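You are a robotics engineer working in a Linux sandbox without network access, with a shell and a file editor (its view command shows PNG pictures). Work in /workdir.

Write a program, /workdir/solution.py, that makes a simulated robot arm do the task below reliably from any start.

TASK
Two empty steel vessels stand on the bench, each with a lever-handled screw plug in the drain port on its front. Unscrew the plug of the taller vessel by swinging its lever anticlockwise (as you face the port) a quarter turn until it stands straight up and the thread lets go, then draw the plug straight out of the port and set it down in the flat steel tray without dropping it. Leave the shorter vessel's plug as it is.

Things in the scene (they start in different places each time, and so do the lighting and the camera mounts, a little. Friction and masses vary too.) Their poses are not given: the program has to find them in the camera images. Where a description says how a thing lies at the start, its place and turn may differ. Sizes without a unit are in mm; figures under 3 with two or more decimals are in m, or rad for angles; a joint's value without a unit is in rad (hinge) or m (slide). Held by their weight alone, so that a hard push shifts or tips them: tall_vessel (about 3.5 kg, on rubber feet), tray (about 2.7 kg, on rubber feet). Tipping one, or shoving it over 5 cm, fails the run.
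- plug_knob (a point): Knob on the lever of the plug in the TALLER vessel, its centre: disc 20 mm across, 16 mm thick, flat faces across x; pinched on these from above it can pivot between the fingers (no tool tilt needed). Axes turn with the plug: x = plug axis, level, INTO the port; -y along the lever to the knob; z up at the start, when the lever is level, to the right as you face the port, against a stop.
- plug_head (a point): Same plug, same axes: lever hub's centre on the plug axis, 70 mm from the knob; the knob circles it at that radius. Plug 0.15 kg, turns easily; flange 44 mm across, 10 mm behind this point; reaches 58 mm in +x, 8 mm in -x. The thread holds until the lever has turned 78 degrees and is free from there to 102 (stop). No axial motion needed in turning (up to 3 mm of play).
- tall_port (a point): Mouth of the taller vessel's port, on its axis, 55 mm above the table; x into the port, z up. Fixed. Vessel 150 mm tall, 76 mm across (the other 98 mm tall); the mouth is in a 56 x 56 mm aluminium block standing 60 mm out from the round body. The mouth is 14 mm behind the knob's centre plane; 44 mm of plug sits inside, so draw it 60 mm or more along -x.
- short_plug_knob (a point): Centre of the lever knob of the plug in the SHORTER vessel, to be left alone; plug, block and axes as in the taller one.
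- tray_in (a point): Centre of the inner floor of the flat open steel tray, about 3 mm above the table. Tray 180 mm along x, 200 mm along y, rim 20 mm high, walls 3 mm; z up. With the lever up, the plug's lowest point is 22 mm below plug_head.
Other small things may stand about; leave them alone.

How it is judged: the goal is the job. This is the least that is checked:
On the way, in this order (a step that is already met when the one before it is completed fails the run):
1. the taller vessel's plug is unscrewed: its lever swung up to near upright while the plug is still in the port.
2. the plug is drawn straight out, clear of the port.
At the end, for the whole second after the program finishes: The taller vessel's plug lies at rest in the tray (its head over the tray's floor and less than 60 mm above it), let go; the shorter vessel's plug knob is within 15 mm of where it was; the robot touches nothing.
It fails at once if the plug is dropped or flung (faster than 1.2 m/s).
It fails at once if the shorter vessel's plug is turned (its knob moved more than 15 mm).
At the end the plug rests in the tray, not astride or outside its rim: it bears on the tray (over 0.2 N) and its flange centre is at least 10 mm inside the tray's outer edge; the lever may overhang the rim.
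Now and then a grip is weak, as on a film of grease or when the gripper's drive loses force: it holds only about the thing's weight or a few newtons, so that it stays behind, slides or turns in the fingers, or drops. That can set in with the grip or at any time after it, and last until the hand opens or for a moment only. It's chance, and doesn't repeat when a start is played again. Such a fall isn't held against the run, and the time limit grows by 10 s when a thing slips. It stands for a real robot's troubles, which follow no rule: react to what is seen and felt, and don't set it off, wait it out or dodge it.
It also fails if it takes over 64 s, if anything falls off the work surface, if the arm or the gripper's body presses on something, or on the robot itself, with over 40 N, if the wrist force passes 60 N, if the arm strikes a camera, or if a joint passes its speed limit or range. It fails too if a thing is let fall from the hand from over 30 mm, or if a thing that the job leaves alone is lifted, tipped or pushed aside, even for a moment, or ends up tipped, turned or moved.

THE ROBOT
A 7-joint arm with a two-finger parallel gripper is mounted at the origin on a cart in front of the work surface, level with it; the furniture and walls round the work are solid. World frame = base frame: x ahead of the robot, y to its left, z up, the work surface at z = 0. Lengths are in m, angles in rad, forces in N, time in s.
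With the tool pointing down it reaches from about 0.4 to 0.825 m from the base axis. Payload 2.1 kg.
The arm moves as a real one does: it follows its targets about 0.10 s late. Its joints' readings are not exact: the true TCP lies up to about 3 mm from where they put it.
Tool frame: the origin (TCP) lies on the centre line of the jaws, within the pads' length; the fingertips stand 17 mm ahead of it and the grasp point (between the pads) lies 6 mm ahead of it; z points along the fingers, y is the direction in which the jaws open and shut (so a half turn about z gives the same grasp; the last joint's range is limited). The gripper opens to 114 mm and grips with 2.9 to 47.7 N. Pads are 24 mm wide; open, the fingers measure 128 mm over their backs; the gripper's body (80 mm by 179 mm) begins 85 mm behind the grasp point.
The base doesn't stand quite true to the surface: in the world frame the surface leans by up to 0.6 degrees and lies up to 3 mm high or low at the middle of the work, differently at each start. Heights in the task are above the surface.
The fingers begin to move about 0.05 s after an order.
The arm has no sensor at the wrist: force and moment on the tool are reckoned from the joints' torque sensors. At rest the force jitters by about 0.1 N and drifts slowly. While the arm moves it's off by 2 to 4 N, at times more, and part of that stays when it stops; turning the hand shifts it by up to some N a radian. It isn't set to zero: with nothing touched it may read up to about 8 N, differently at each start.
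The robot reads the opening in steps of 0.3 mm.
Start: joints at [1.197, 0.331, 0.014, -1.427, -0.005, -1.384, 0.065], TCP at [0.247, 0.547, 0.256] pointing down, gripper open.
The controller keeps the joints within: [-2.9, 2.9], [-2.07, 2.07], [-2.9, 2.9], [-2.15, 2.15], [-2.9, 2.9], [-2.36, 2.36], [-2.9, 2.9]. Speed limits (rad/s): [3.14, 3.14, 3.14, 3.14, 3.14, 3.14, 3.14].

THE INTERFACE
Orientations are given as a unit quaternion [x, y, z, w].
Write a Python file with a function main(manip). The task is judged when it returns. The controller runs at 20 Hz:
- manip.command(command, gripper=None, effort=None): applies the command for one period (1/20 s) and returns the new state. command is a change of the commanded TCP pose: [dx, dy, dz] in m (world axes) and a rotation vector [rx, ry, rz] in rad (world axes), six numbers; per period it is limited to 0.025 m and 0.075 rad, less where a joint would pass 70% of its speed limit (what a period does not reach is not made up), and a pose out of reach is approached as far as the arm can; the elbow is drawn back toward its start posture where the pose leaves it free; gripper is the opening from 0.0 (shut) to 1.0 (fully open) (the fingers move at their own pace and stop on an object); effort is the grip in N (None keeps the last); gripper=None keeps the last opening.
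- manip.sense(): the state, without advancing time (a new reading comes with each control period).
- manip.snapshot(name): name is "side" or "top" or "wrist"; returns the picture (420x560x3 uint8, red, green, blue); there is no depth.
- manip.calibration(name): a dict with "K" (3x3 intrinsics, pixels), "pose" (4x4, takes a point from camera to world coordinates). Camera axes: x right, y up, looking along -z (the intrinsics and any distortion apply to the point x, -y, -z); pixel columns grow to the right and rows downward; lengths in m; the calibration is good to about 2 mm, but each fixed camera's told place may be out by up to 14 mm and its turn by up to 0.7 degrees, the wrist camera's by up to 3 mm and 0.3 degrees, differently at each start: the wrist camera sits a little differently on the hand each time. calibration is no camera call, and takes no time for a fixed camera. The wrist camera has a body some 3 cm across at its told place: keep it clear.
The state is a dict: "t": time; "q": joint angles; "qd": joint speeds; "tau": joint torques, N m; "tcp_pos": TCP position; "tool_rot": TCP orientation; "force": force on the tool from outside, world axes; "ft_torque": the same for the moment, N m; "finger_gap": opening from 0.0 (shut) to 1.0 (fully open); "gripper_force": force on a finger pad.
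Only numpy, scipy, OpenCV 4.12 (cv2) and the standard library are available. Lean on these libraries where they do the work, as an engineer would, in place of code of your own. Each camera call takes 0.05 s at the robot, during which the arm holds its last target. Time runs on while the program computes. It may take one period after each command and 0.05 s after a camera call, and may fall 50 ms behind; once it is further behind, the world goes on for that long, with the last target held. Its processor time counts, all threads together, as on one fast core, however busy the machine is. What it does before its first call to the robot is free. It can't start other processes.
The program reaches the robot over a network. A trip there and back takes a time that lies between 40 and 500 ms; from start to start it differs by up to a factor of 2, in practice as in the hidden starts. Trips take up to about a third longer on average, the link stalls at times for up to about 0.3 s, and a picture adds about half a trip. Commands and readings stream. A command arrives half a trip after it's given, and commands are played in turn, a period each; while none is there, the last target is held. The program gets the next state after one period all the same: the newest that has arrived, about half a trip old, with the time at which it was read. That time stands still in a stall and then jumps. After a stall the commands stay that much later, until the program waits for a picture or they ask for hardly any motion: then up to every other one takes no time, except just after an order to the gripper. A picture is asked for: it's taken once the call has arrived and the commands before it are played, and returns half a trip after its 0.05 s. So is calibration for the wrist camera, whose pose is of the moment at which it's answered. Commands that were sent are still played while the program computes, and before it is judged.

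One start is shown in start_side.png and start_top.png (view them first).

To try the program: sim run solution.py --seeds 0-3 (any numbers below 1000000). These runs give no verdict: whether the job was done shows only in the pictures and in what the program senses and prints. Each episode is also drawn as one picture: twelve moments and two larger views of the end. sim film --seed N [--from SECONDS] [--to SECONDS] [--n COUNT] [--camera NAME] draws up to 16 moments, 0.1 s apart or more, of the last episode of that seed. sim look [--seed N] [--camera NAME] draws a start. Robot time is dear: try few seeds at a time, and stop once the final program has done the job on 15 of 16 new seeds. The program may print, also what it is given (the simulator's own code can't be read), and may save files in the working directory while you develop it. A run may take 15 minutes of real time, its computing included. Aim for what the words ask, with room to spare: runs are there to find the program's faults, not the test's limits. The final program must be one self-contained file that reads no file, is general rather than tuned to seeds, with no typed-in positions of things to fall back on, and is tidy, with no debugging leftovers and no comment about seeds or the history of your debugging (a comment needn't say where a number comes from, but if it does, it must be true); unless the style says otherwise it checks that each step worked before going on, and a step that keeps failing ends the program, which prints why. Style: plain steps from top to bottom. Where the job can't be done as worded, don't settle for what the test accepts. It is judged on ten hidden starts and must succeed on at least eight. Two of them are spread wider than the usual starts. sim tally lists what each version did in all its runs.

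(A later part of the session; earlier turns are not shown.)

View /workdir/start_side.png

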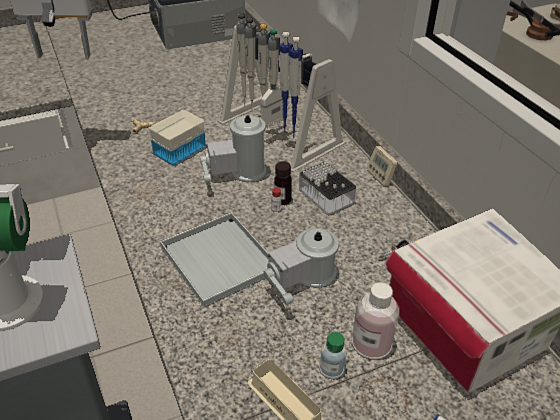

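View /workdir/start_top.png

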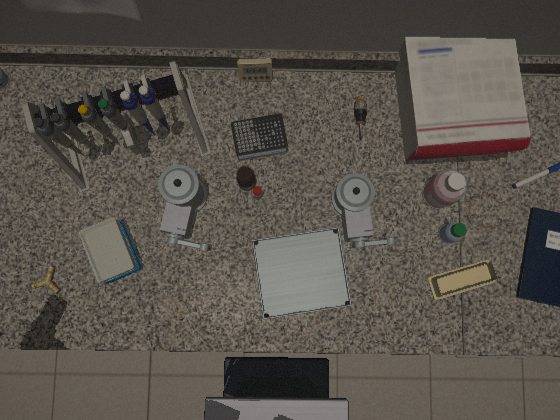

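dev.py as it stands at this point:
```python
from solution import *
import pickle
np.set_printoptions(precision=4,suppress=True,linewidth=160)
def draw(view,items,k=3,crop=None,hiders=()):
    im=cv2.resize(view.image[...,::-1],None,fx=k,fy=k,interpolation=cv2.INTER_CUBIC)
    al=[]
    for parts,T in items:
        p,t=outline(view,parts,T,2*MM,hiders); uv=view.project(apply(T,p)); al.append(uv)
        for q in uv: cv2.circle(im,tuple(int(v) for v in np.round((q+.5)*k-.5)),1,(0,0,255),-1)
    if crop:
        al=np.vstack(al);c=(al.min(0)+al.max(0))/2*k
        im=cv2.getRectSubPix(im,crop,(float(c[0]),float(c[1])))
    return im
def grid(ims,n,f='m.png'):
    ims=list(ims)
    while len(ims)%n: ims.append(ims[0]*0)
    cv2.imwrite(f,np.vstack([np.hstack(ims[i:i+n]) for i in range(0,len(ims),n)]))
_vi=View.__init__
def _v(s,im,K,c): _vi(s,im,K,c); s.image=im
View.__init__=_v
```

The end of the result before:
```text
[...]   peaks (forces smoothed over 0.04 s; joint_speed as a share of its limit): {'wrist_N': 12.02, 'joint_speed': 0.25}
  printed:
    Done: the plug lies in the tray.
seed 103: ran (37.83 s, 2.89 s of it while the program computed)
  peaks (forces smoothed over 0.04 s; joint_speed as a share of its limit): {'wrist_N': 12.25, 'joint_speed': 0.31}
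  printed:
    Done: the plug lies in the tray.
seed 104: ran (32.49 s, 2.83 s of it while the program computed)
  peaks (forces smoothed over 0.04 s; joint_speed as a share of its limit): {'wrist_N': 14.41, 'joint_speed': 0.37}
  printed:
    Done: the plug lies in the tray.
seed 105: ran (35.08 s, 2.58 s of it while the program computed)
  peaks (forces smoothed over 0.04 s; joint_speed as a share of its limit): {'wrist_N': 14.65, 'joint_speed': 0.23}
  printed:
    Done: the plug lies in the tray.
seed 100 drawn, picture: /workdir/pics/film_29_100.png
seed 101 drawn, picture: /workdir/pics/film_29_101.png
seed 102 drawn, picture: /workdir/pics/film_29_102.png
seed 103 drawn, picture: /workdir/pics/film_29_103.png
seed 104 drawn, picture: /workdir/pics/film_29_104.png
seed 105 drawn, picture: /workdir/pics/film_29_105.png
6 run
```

```bash
cd /workdir; cat > ends.py <<'E'
import cv2,numpy as np,sys
T=[]
for f in sys.argv[1:]:
    im=cv2.imread(f); T.append(np.hstack([cv2.resize(im[:225,:300],(450,338)),cv2.resize(im[450:675,900:],(450,338)),cv2.resize(im[675:],(900,338))]))
cv2.imwrite('m.png',np.vstack(T))
E
python3 ends.py pics/film_29_10*
```

View /workdir/m.png

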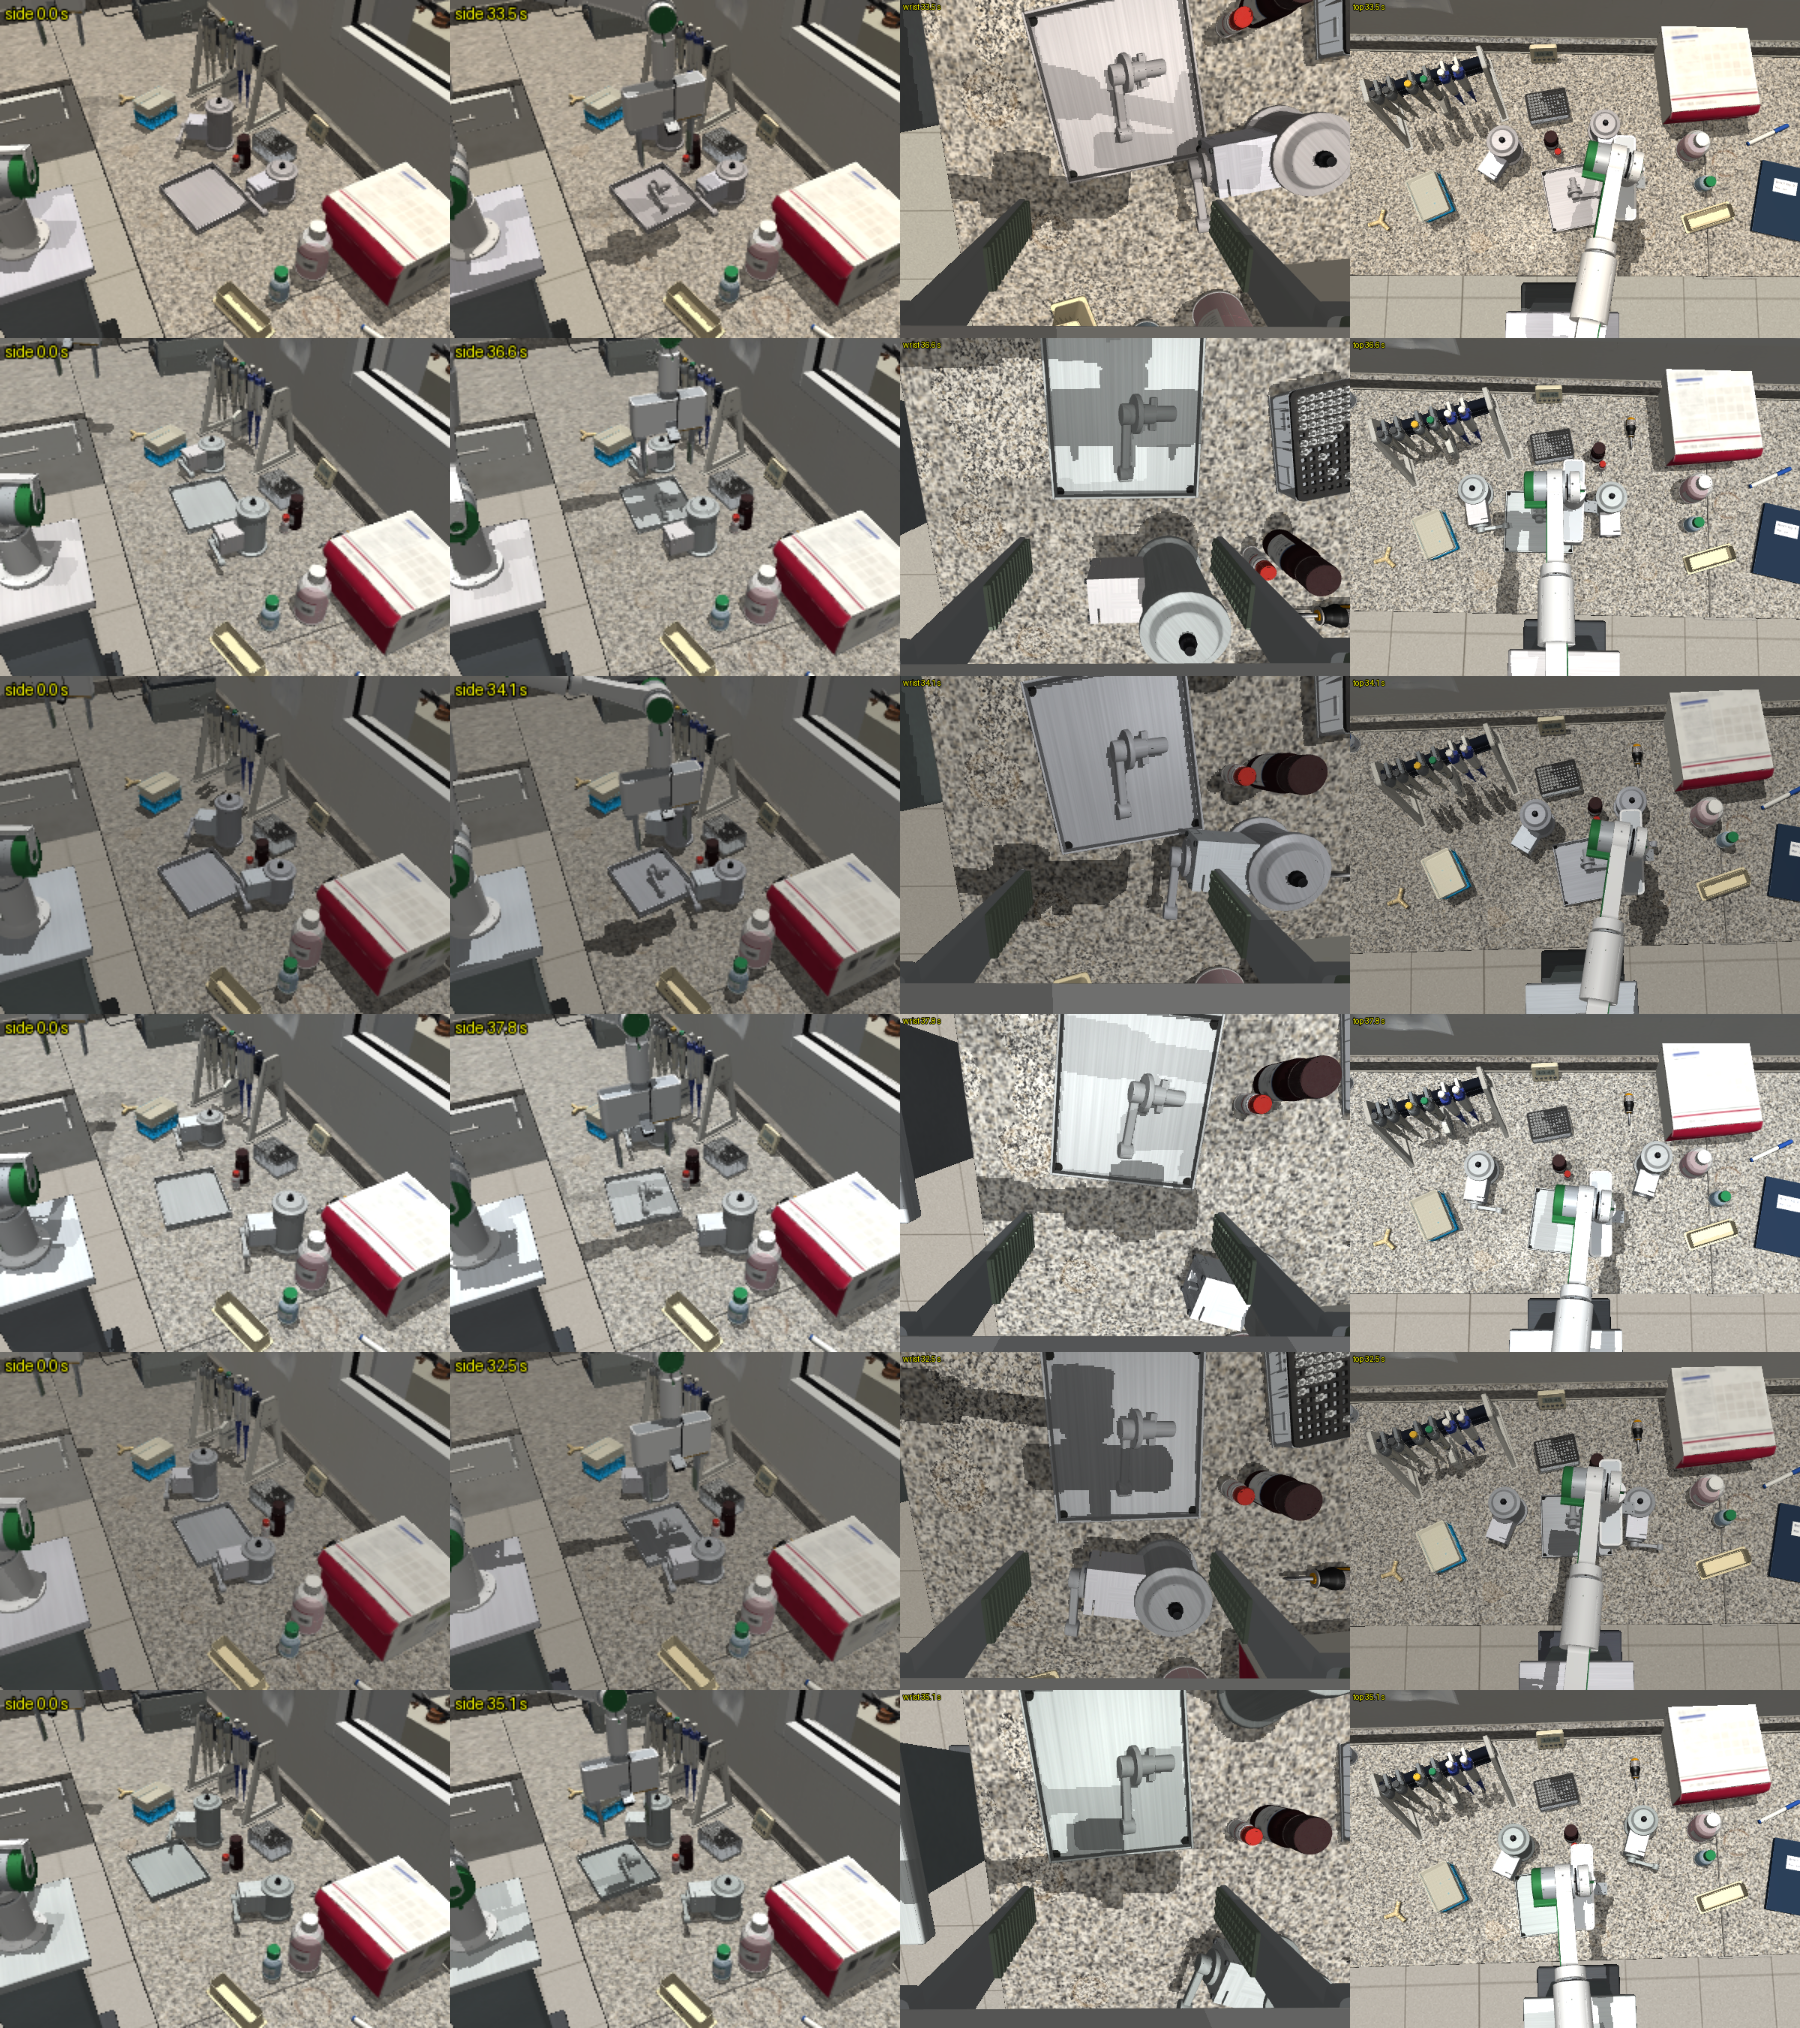

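```bash
cd /workdir; sim run solution.py --seeds 106-115 | grep -v drawn; python3 ends.py $(ls pics/film_*_{106,107,108,109,110}.png); cp m.png m2.png; python3 ends.py $(ls pics/film_*_{111,112,113,114,115}.png)
```

```bash
cd /workdir; for s in $(seq 200 299); do p=$(sim look --seed $s --camera top | awk '{print $2}'); mv $p looks/top_$s.png; done
cat > t13.py <<'E'
from dev import *
from multiprocessing import Pool
c=pickle.load(open('data/p1.pk','rb'))[0][2]
def job(s):
    try:
        v=View(cv2.imread(f'looks/top_{s}.png')[...,::-1],c['K'],c['pose'])
        F=[[fit_vessel_under_lid(v,l,h) for h in (TALL,SHORT)] for l in find_lids(v)]
        m=F[0][0][0]+F[1][1][0]-F[0][1][0]-F[1][0][0];i=int(m<0);T=F[i][0][1];tr=find_tray(v)
        k=apply(T,KNOB)
        return [s,abs(m),F[i][0][0],F[1-i][1][0],*T[:2,3],yaw_of(T)/DEG,yaw_of(T)-np.arctan2(k[1],k[0]),np.hypot(*k[:2]),np.hypot(*apply(T,[-.068,0,0])[:2]),*tr[:2,3],yaw_of(tr)/DEG,fit([v],TRAY,tr,(1,1,0,0,0,1),1.)[0]]
    except GiveUp as e: print(s,e)
R=np.array([r for r in Pool(4).map(job,range(200,300)) if r]);print(len(R));print(R.min(0));print(R.max(0));print(R[R.argmin(0),0])
E
python3 t13.py
```

View /workdir/m2.png

View /workdir/m.png

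```text
seed 106: ran (36.93 s, 2.92 s of it while the program computed)
  peaks (forces smoothed over 0.04 s; joint_speed as a share of its limit): {'wrist_N': 12.63, 'joint_speed': 0.38}
  printed:
    Done: the plug lies in the tray.
seed 107: ran (34.55 s, 3.13 s of it while the program computed)
  peaks (forces smoothed over 0.04 s; joint_speed as a share of its limit): {'wrist_N': 12.12, 'joint_speed': 0.31}
  printed:
    Done: the plug lies in the tray.
seed 108: ran (33.32 s, 3.07 s of it while the program computed)
  peaks (forces smoothed over 0.04 s; joint_speed as a share of its limit): {'wrist_N': 10.67, 'joint_speed': 0.27}
  printed:
    Done: the plug lies in the tray.
seed 109: ran (39.53 s, 3.13 s of it while the program computed)
  peaks (forces smoothed over 0.04 s; joint_speed as a share of its limit): {'wrist_N': 12.98, 'joint_speed': 0.4}
  printed:
    Done: the plug lies in the tray.
seed 110: ran (37.38 s, 2.48 s of it while the program computed)
  peaks (forces smoothed over 0.04 s; joint_speed as a share of its limit): {'wrist_N': 21.72, 'joint_speed': 0.41}
  printed:
    Done: the plug lies in the tray.
seed 111: ran (33.0 s, 2.41 s of it while the program computed)
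  peaks (forces smoothed over 0.04 s; joint_speed as a share of its limit): {'wrist_N': 10.19, 'joint_speed': 0.45}
  printed:
    Done: the plug lies in the tray.
seed 112: ran (33.6 s, 2.14 s of it while the program computed)
  peaks (forces smoothed over 0.04 s; joint_speed as a share of its limit): {'wrist_N': 13.23, 'joint_speed': 0.31}
  printed:
    Done: the plug lies in the tray.
seed 113: ran (31.82 s, 2.27 s of it while the program computed)
  peaks (forces smoothed over 0.04 s; joint_speed as a share of its limit): {'wrist_N': 11.23, 'joint_speed': 0.43}
  printed:
    Done: the plug lies in the tray.
seed 114: ran (36.25 s, 2.49 s of it while the program computed)
  peaks (forces smoothed over 0.04 s; joint_speed as a share of its limit): {'wrist_N': 21.89, 'joint_speed': 0.43}
  printed:
    Done: the plug lies in the tray.
seed 115: ran (36.67 s, 2.66 s of it while the program computed)
  peaks (forces smoothed over 0.04 s; joint_speed as a share of its limit): {'wrist_N': 14.86, 'joint_speed': 0.37}
  printed:
    Done: the plug lies in the tray.
10 run
```

```text
100
[200.       0.1125   0.4267   0.4175   0.3879  -0.2679 -38.0314  -0.8519   0.4348   0.3681   0.3896  -0.1161 -12.1911   0.268 ]
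[299.       0.3688   0.5549   0.5475   0.6526   0.3001  33.4005   0.9367   0.6432   0.5954   0.5706   0.1839  11.695    0.6007]
[200. 279. 275. 296. 279. 292. 260. 260. 278. 279. 282. 246. 200. 201.]
```

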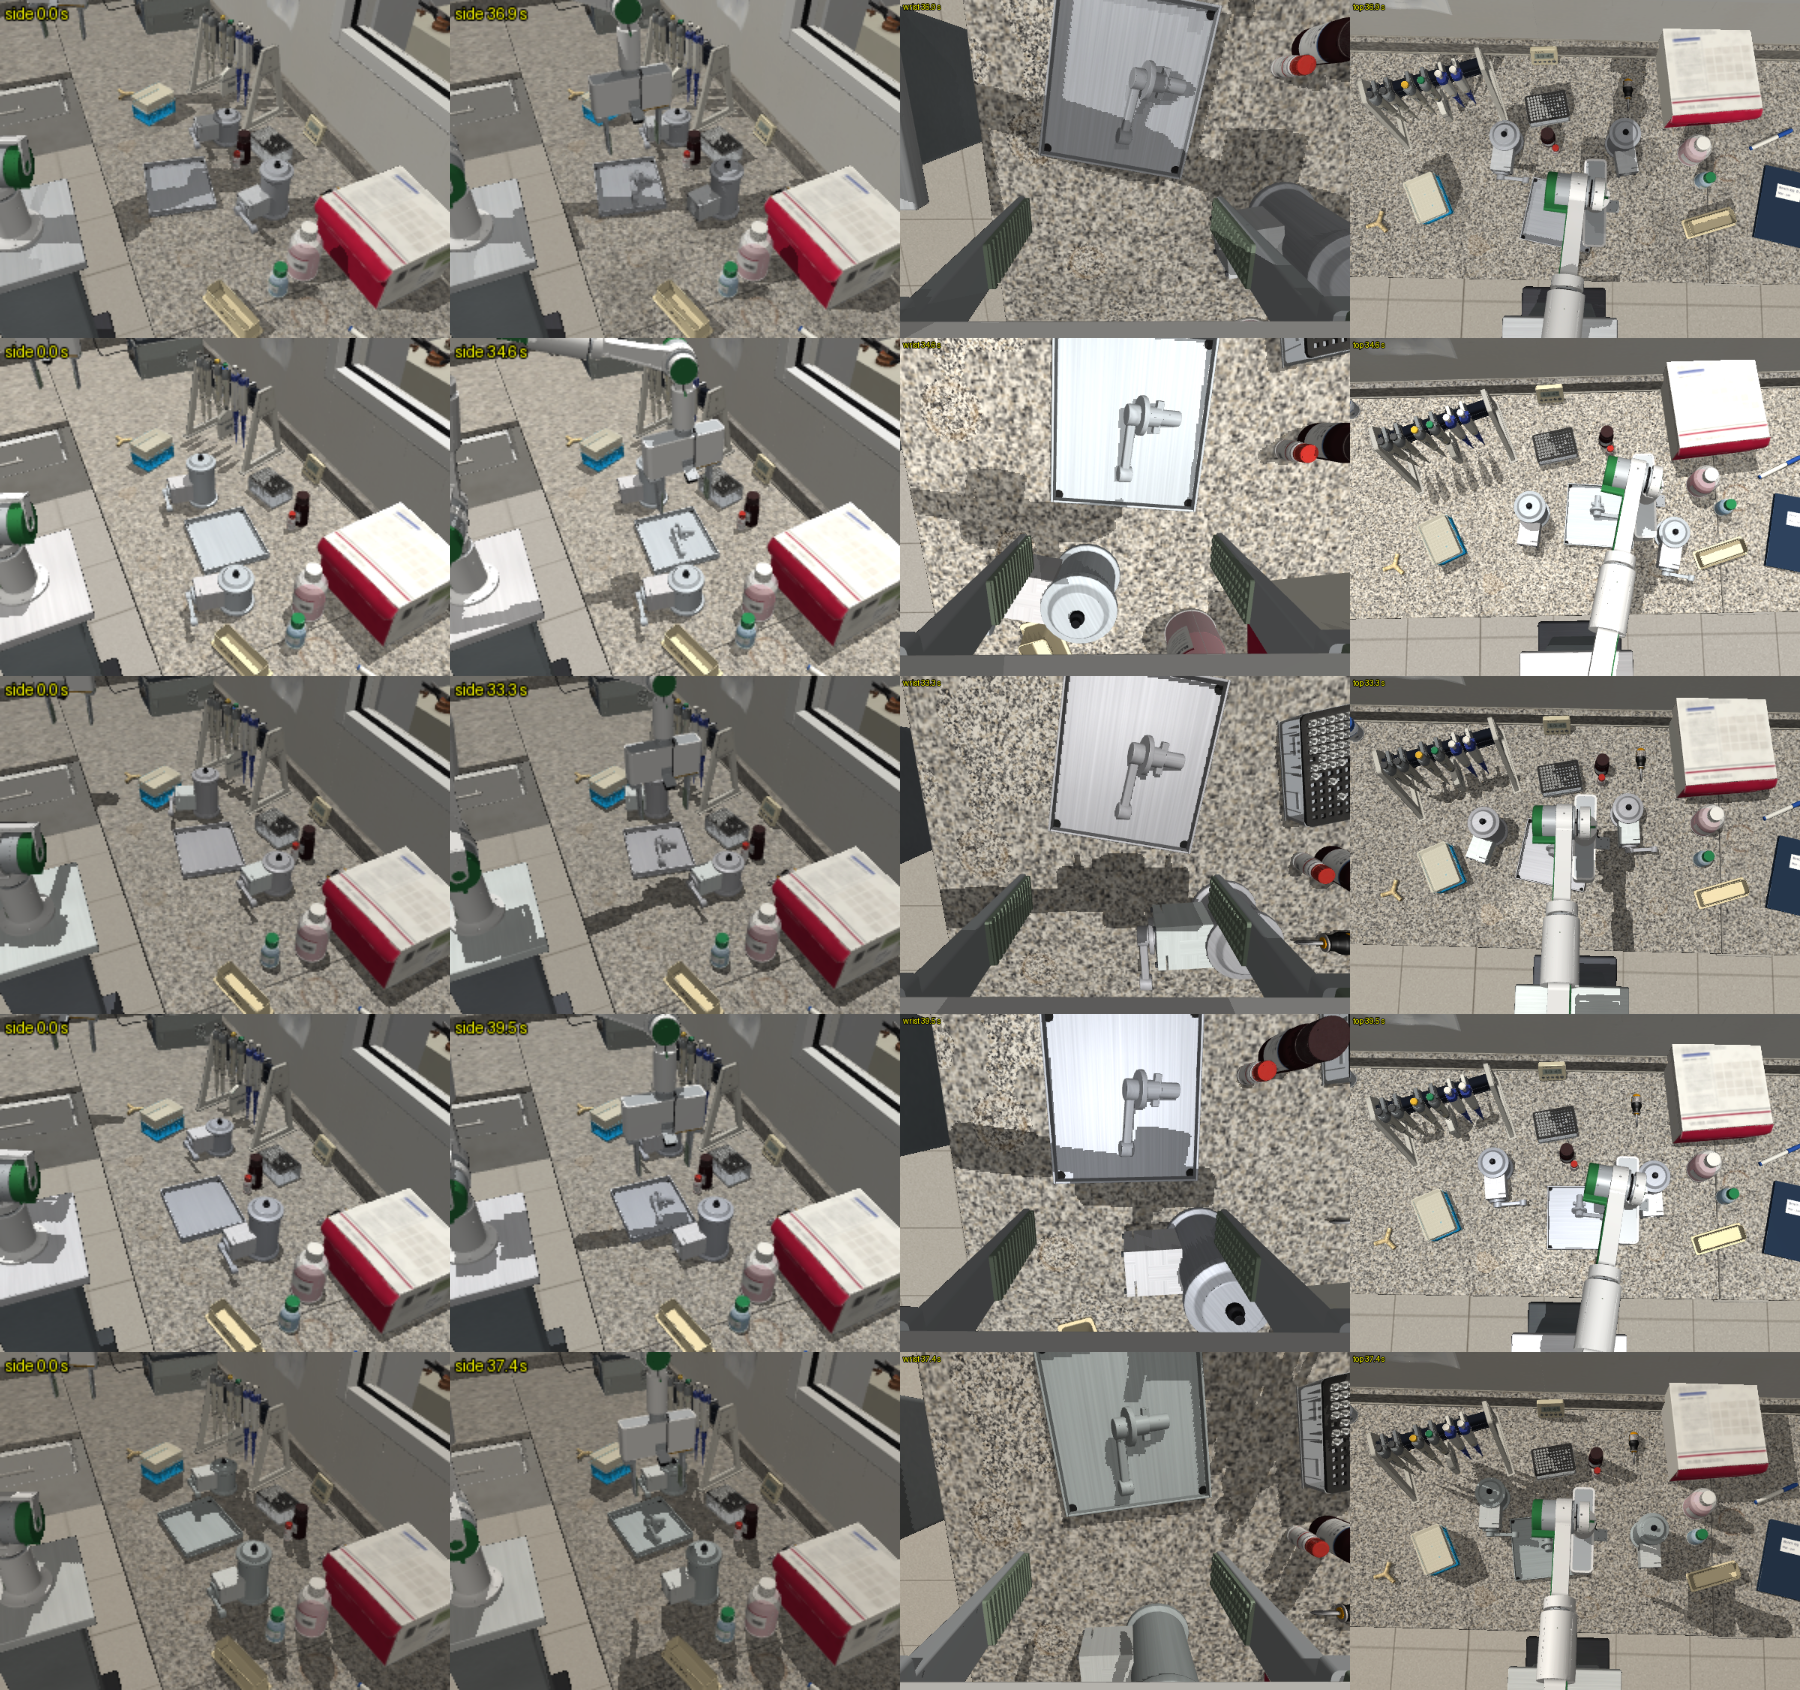

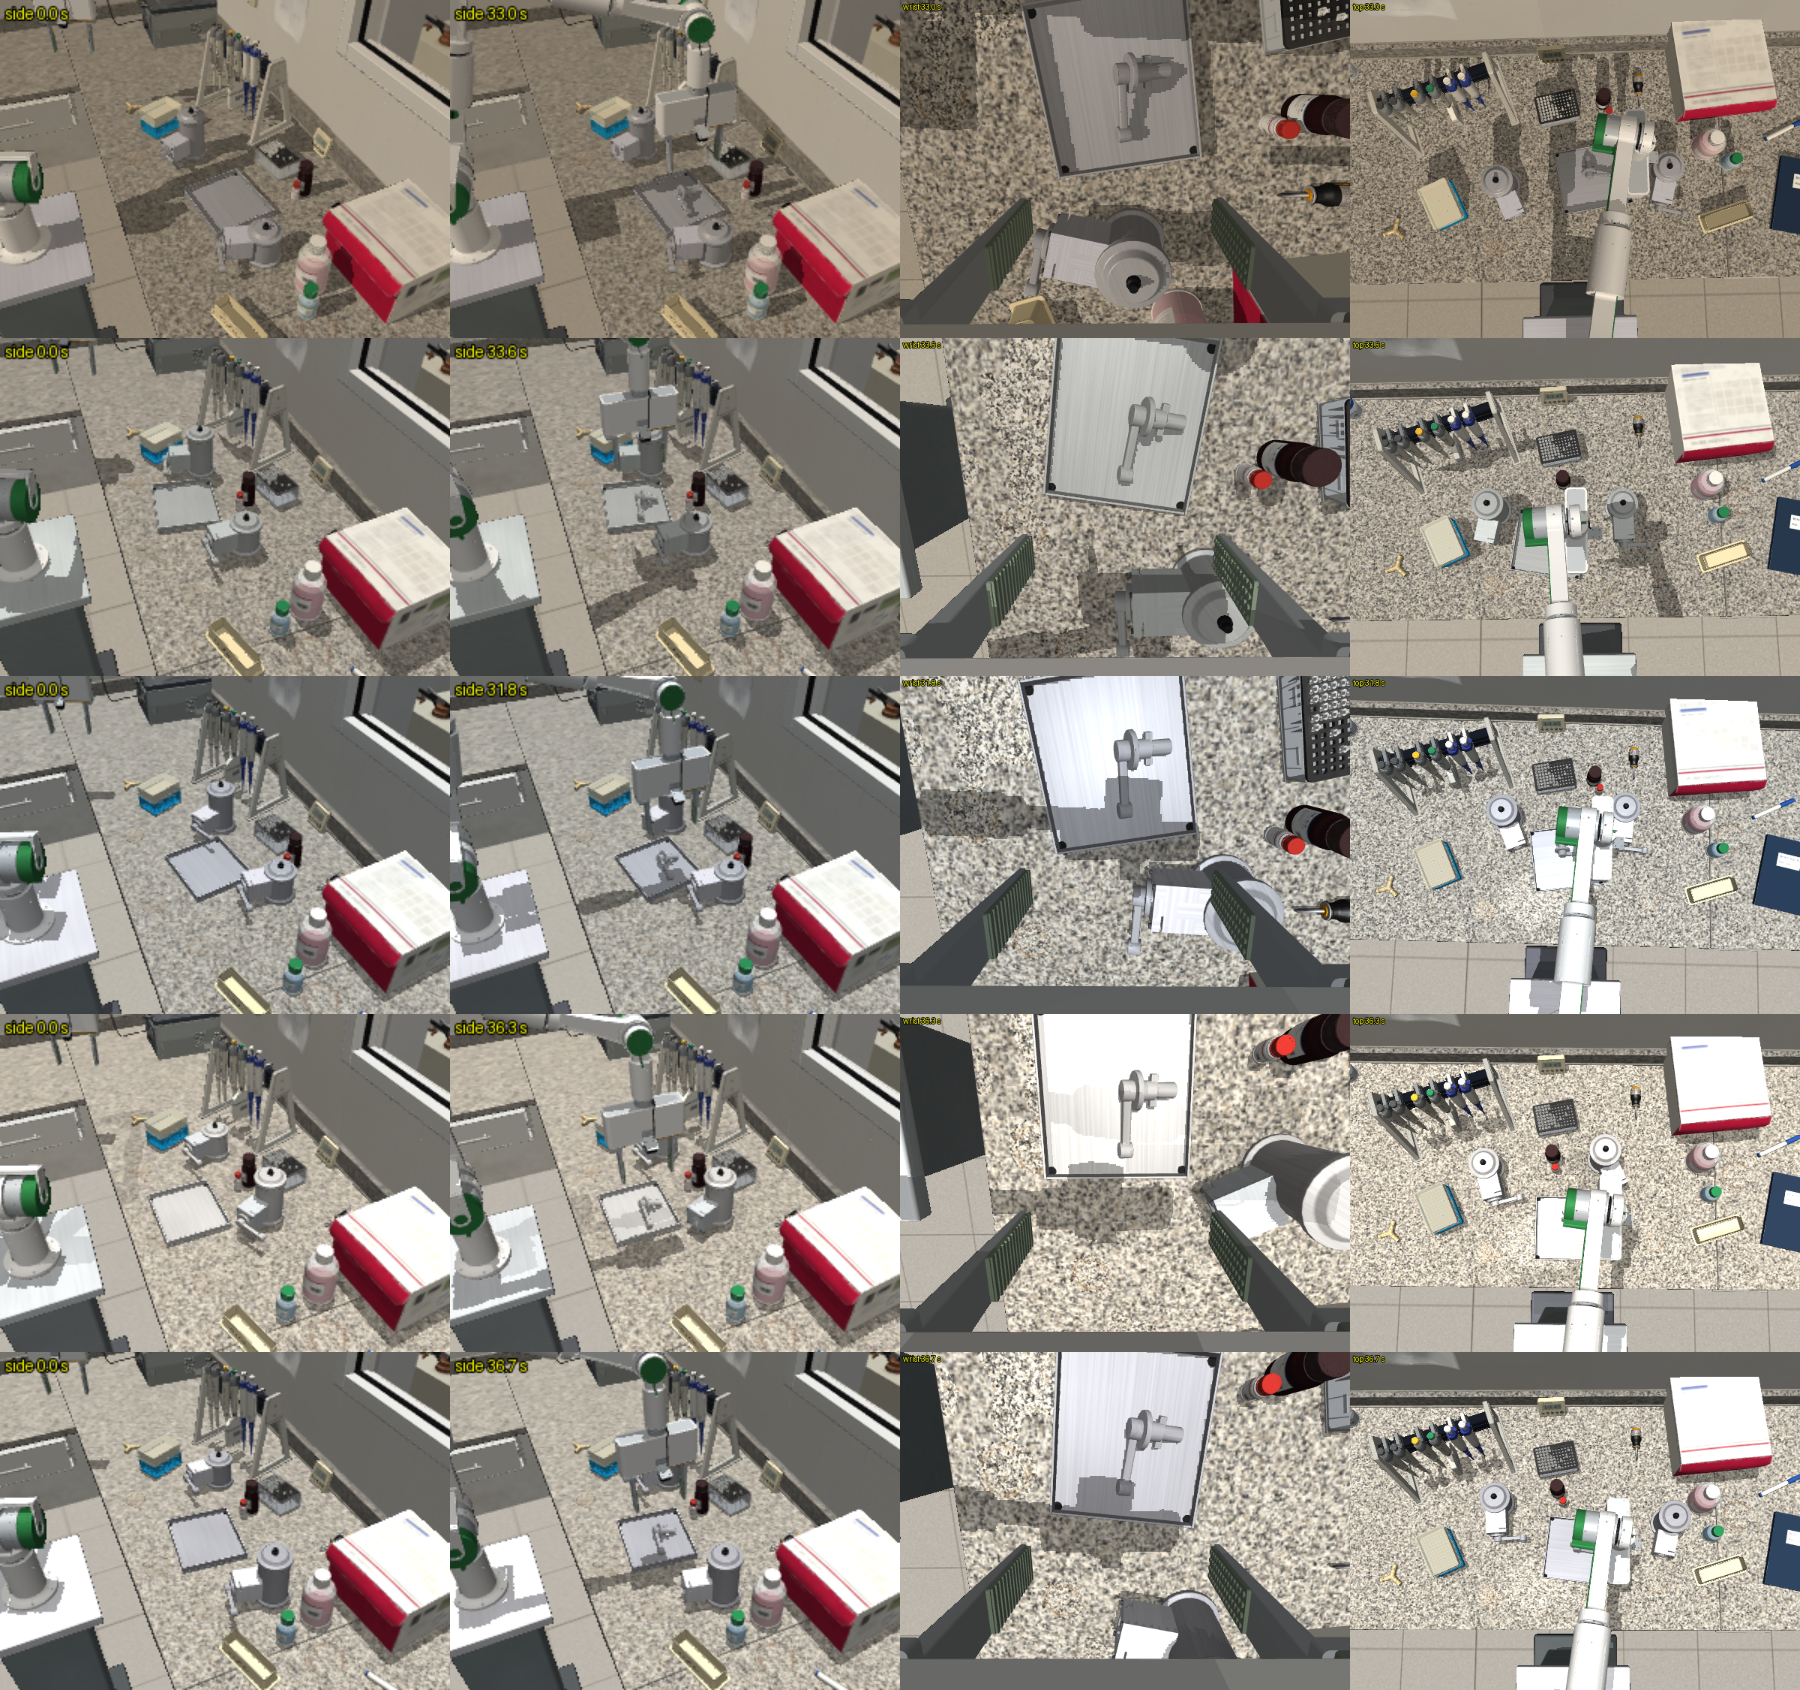

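```bash
cd /workdir; python3 - <<'E'
from dev import *
c=pickle.load(open('data/p1.pk','rb'))[0][2];ims=[]
for s in (201,279,260):
    v=View(cv2.imread(f'looks/top_{s}.png')[...,::-1],c['K'],c['pose']);a,b=find_vessels(v)
    ims.append(draw(v,[(HANDLE+vessel(TALL),a),(TRAY,find_tray(v))],2)[140:700,220:880])
grid(ims,3)
E
sim tally solution.py | tail -15; grep -nE "seed|open\(|pickle|debug" solution.py
```

View /workdir/m.png

```text
versions 1-3: 4 runs
version 4, dbg_a.py: 4 runs, on seeds 27,29,35,44; peak wrist force 55 N, highest fall 0 mm, largest shift of a thing to be left alone 1 mm
version 5, dbg_b.py: 3 runs, on seeds 27,29,35; peak wrist force 17 N, highest fall 0 mm, largest shift of a thing to be left alone 1 mm
version 6, dbg_c.py: 1 runs, on seeds 30; peak wrist force 18 N, highest fall 0 mm, largest shift of a thing to be left alone 0 mm
version 7, dbg_d.py: 1 runs, on seeds 38; peak wrist force 4 N, highest fall 5 mm, largest shift of a thing to be left alone 1 mm
version 8, dbg_e.py: 1 runs, on seeds 40; peak wrist force 4 N, highest fall 18 mm, largest shift of a thing to be left alone 1 mm
version 9, dbg_f.py: 1 runs, on seeds 43; peak wrist force 19 N, highest fall 0 mm, largest shift of a thing to be left alone 6 mm
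version 10, dbg_d.py: 1 runs, on seeds 38; peak wrist force 12 N, highest fall 5 mm, largest shift of a thing to be left alone 1 mm
version 11, dbg_e.py: 1 runs, on seeds 40; peak wrist force 20 N, highest fall 15 mm, largest shift of a thing to be left alone 1 mm
version 12, dbg_g.py: 2 runs, on seeds 36-37; peak wrist force 60 N, highest fall 104 mm, largest shift of a thing to be left alone 0 mm
version 13, dbg_e.py: 1 runs, on seeds 40; peak wrist force 20 N, highest fall 19 mm, largest shift of a thing to be left alone 1 mm
version 14, dbg_g.py: 3 runs, on seeds 36,46,55; peak wrist force 29 N, highest fall 92 mm, largest shift of a thing to be left alone 0 mm
version 15, solution.py as it stands: 16 runs, on seeds 100-115; peak wrist force 22 N, highest fall 0 mm, largest shift of a thing to be left alone 1 mm
```

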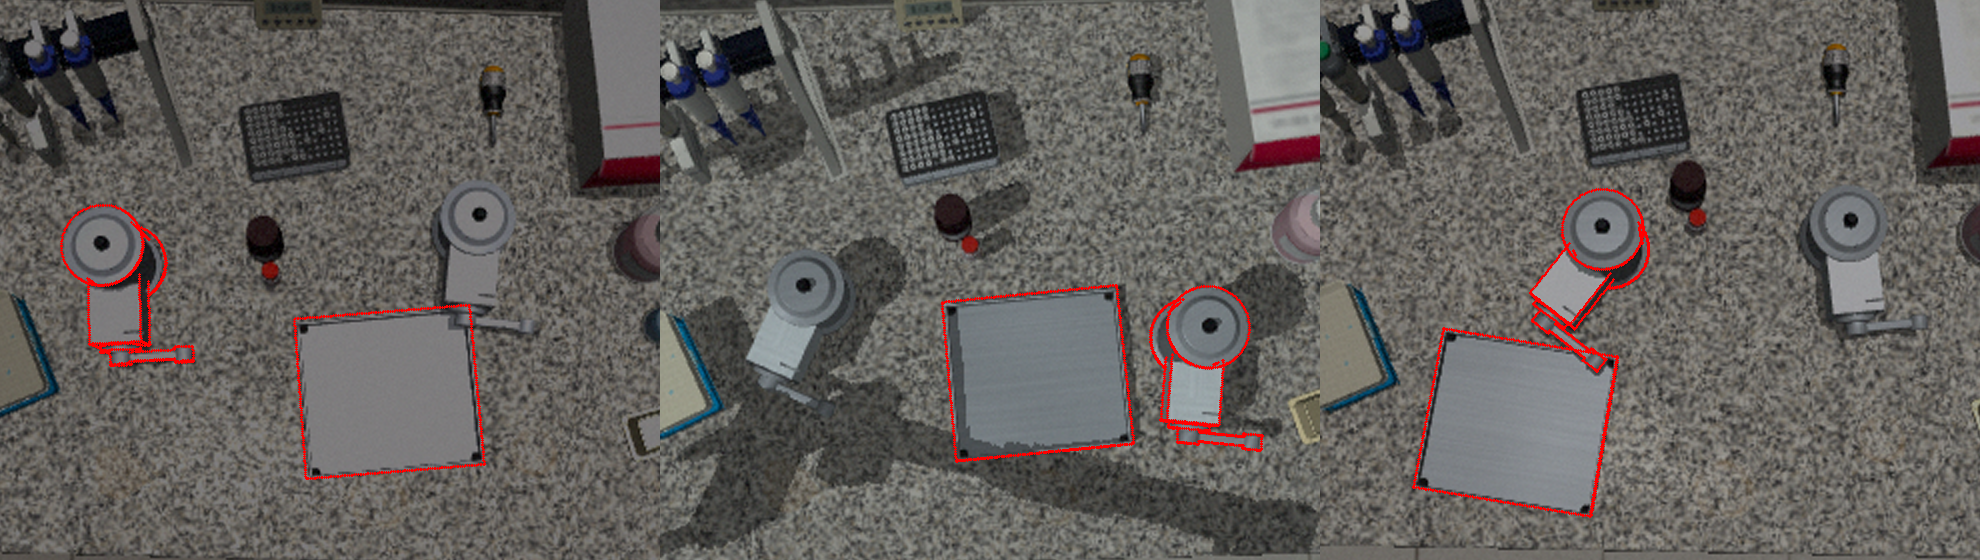

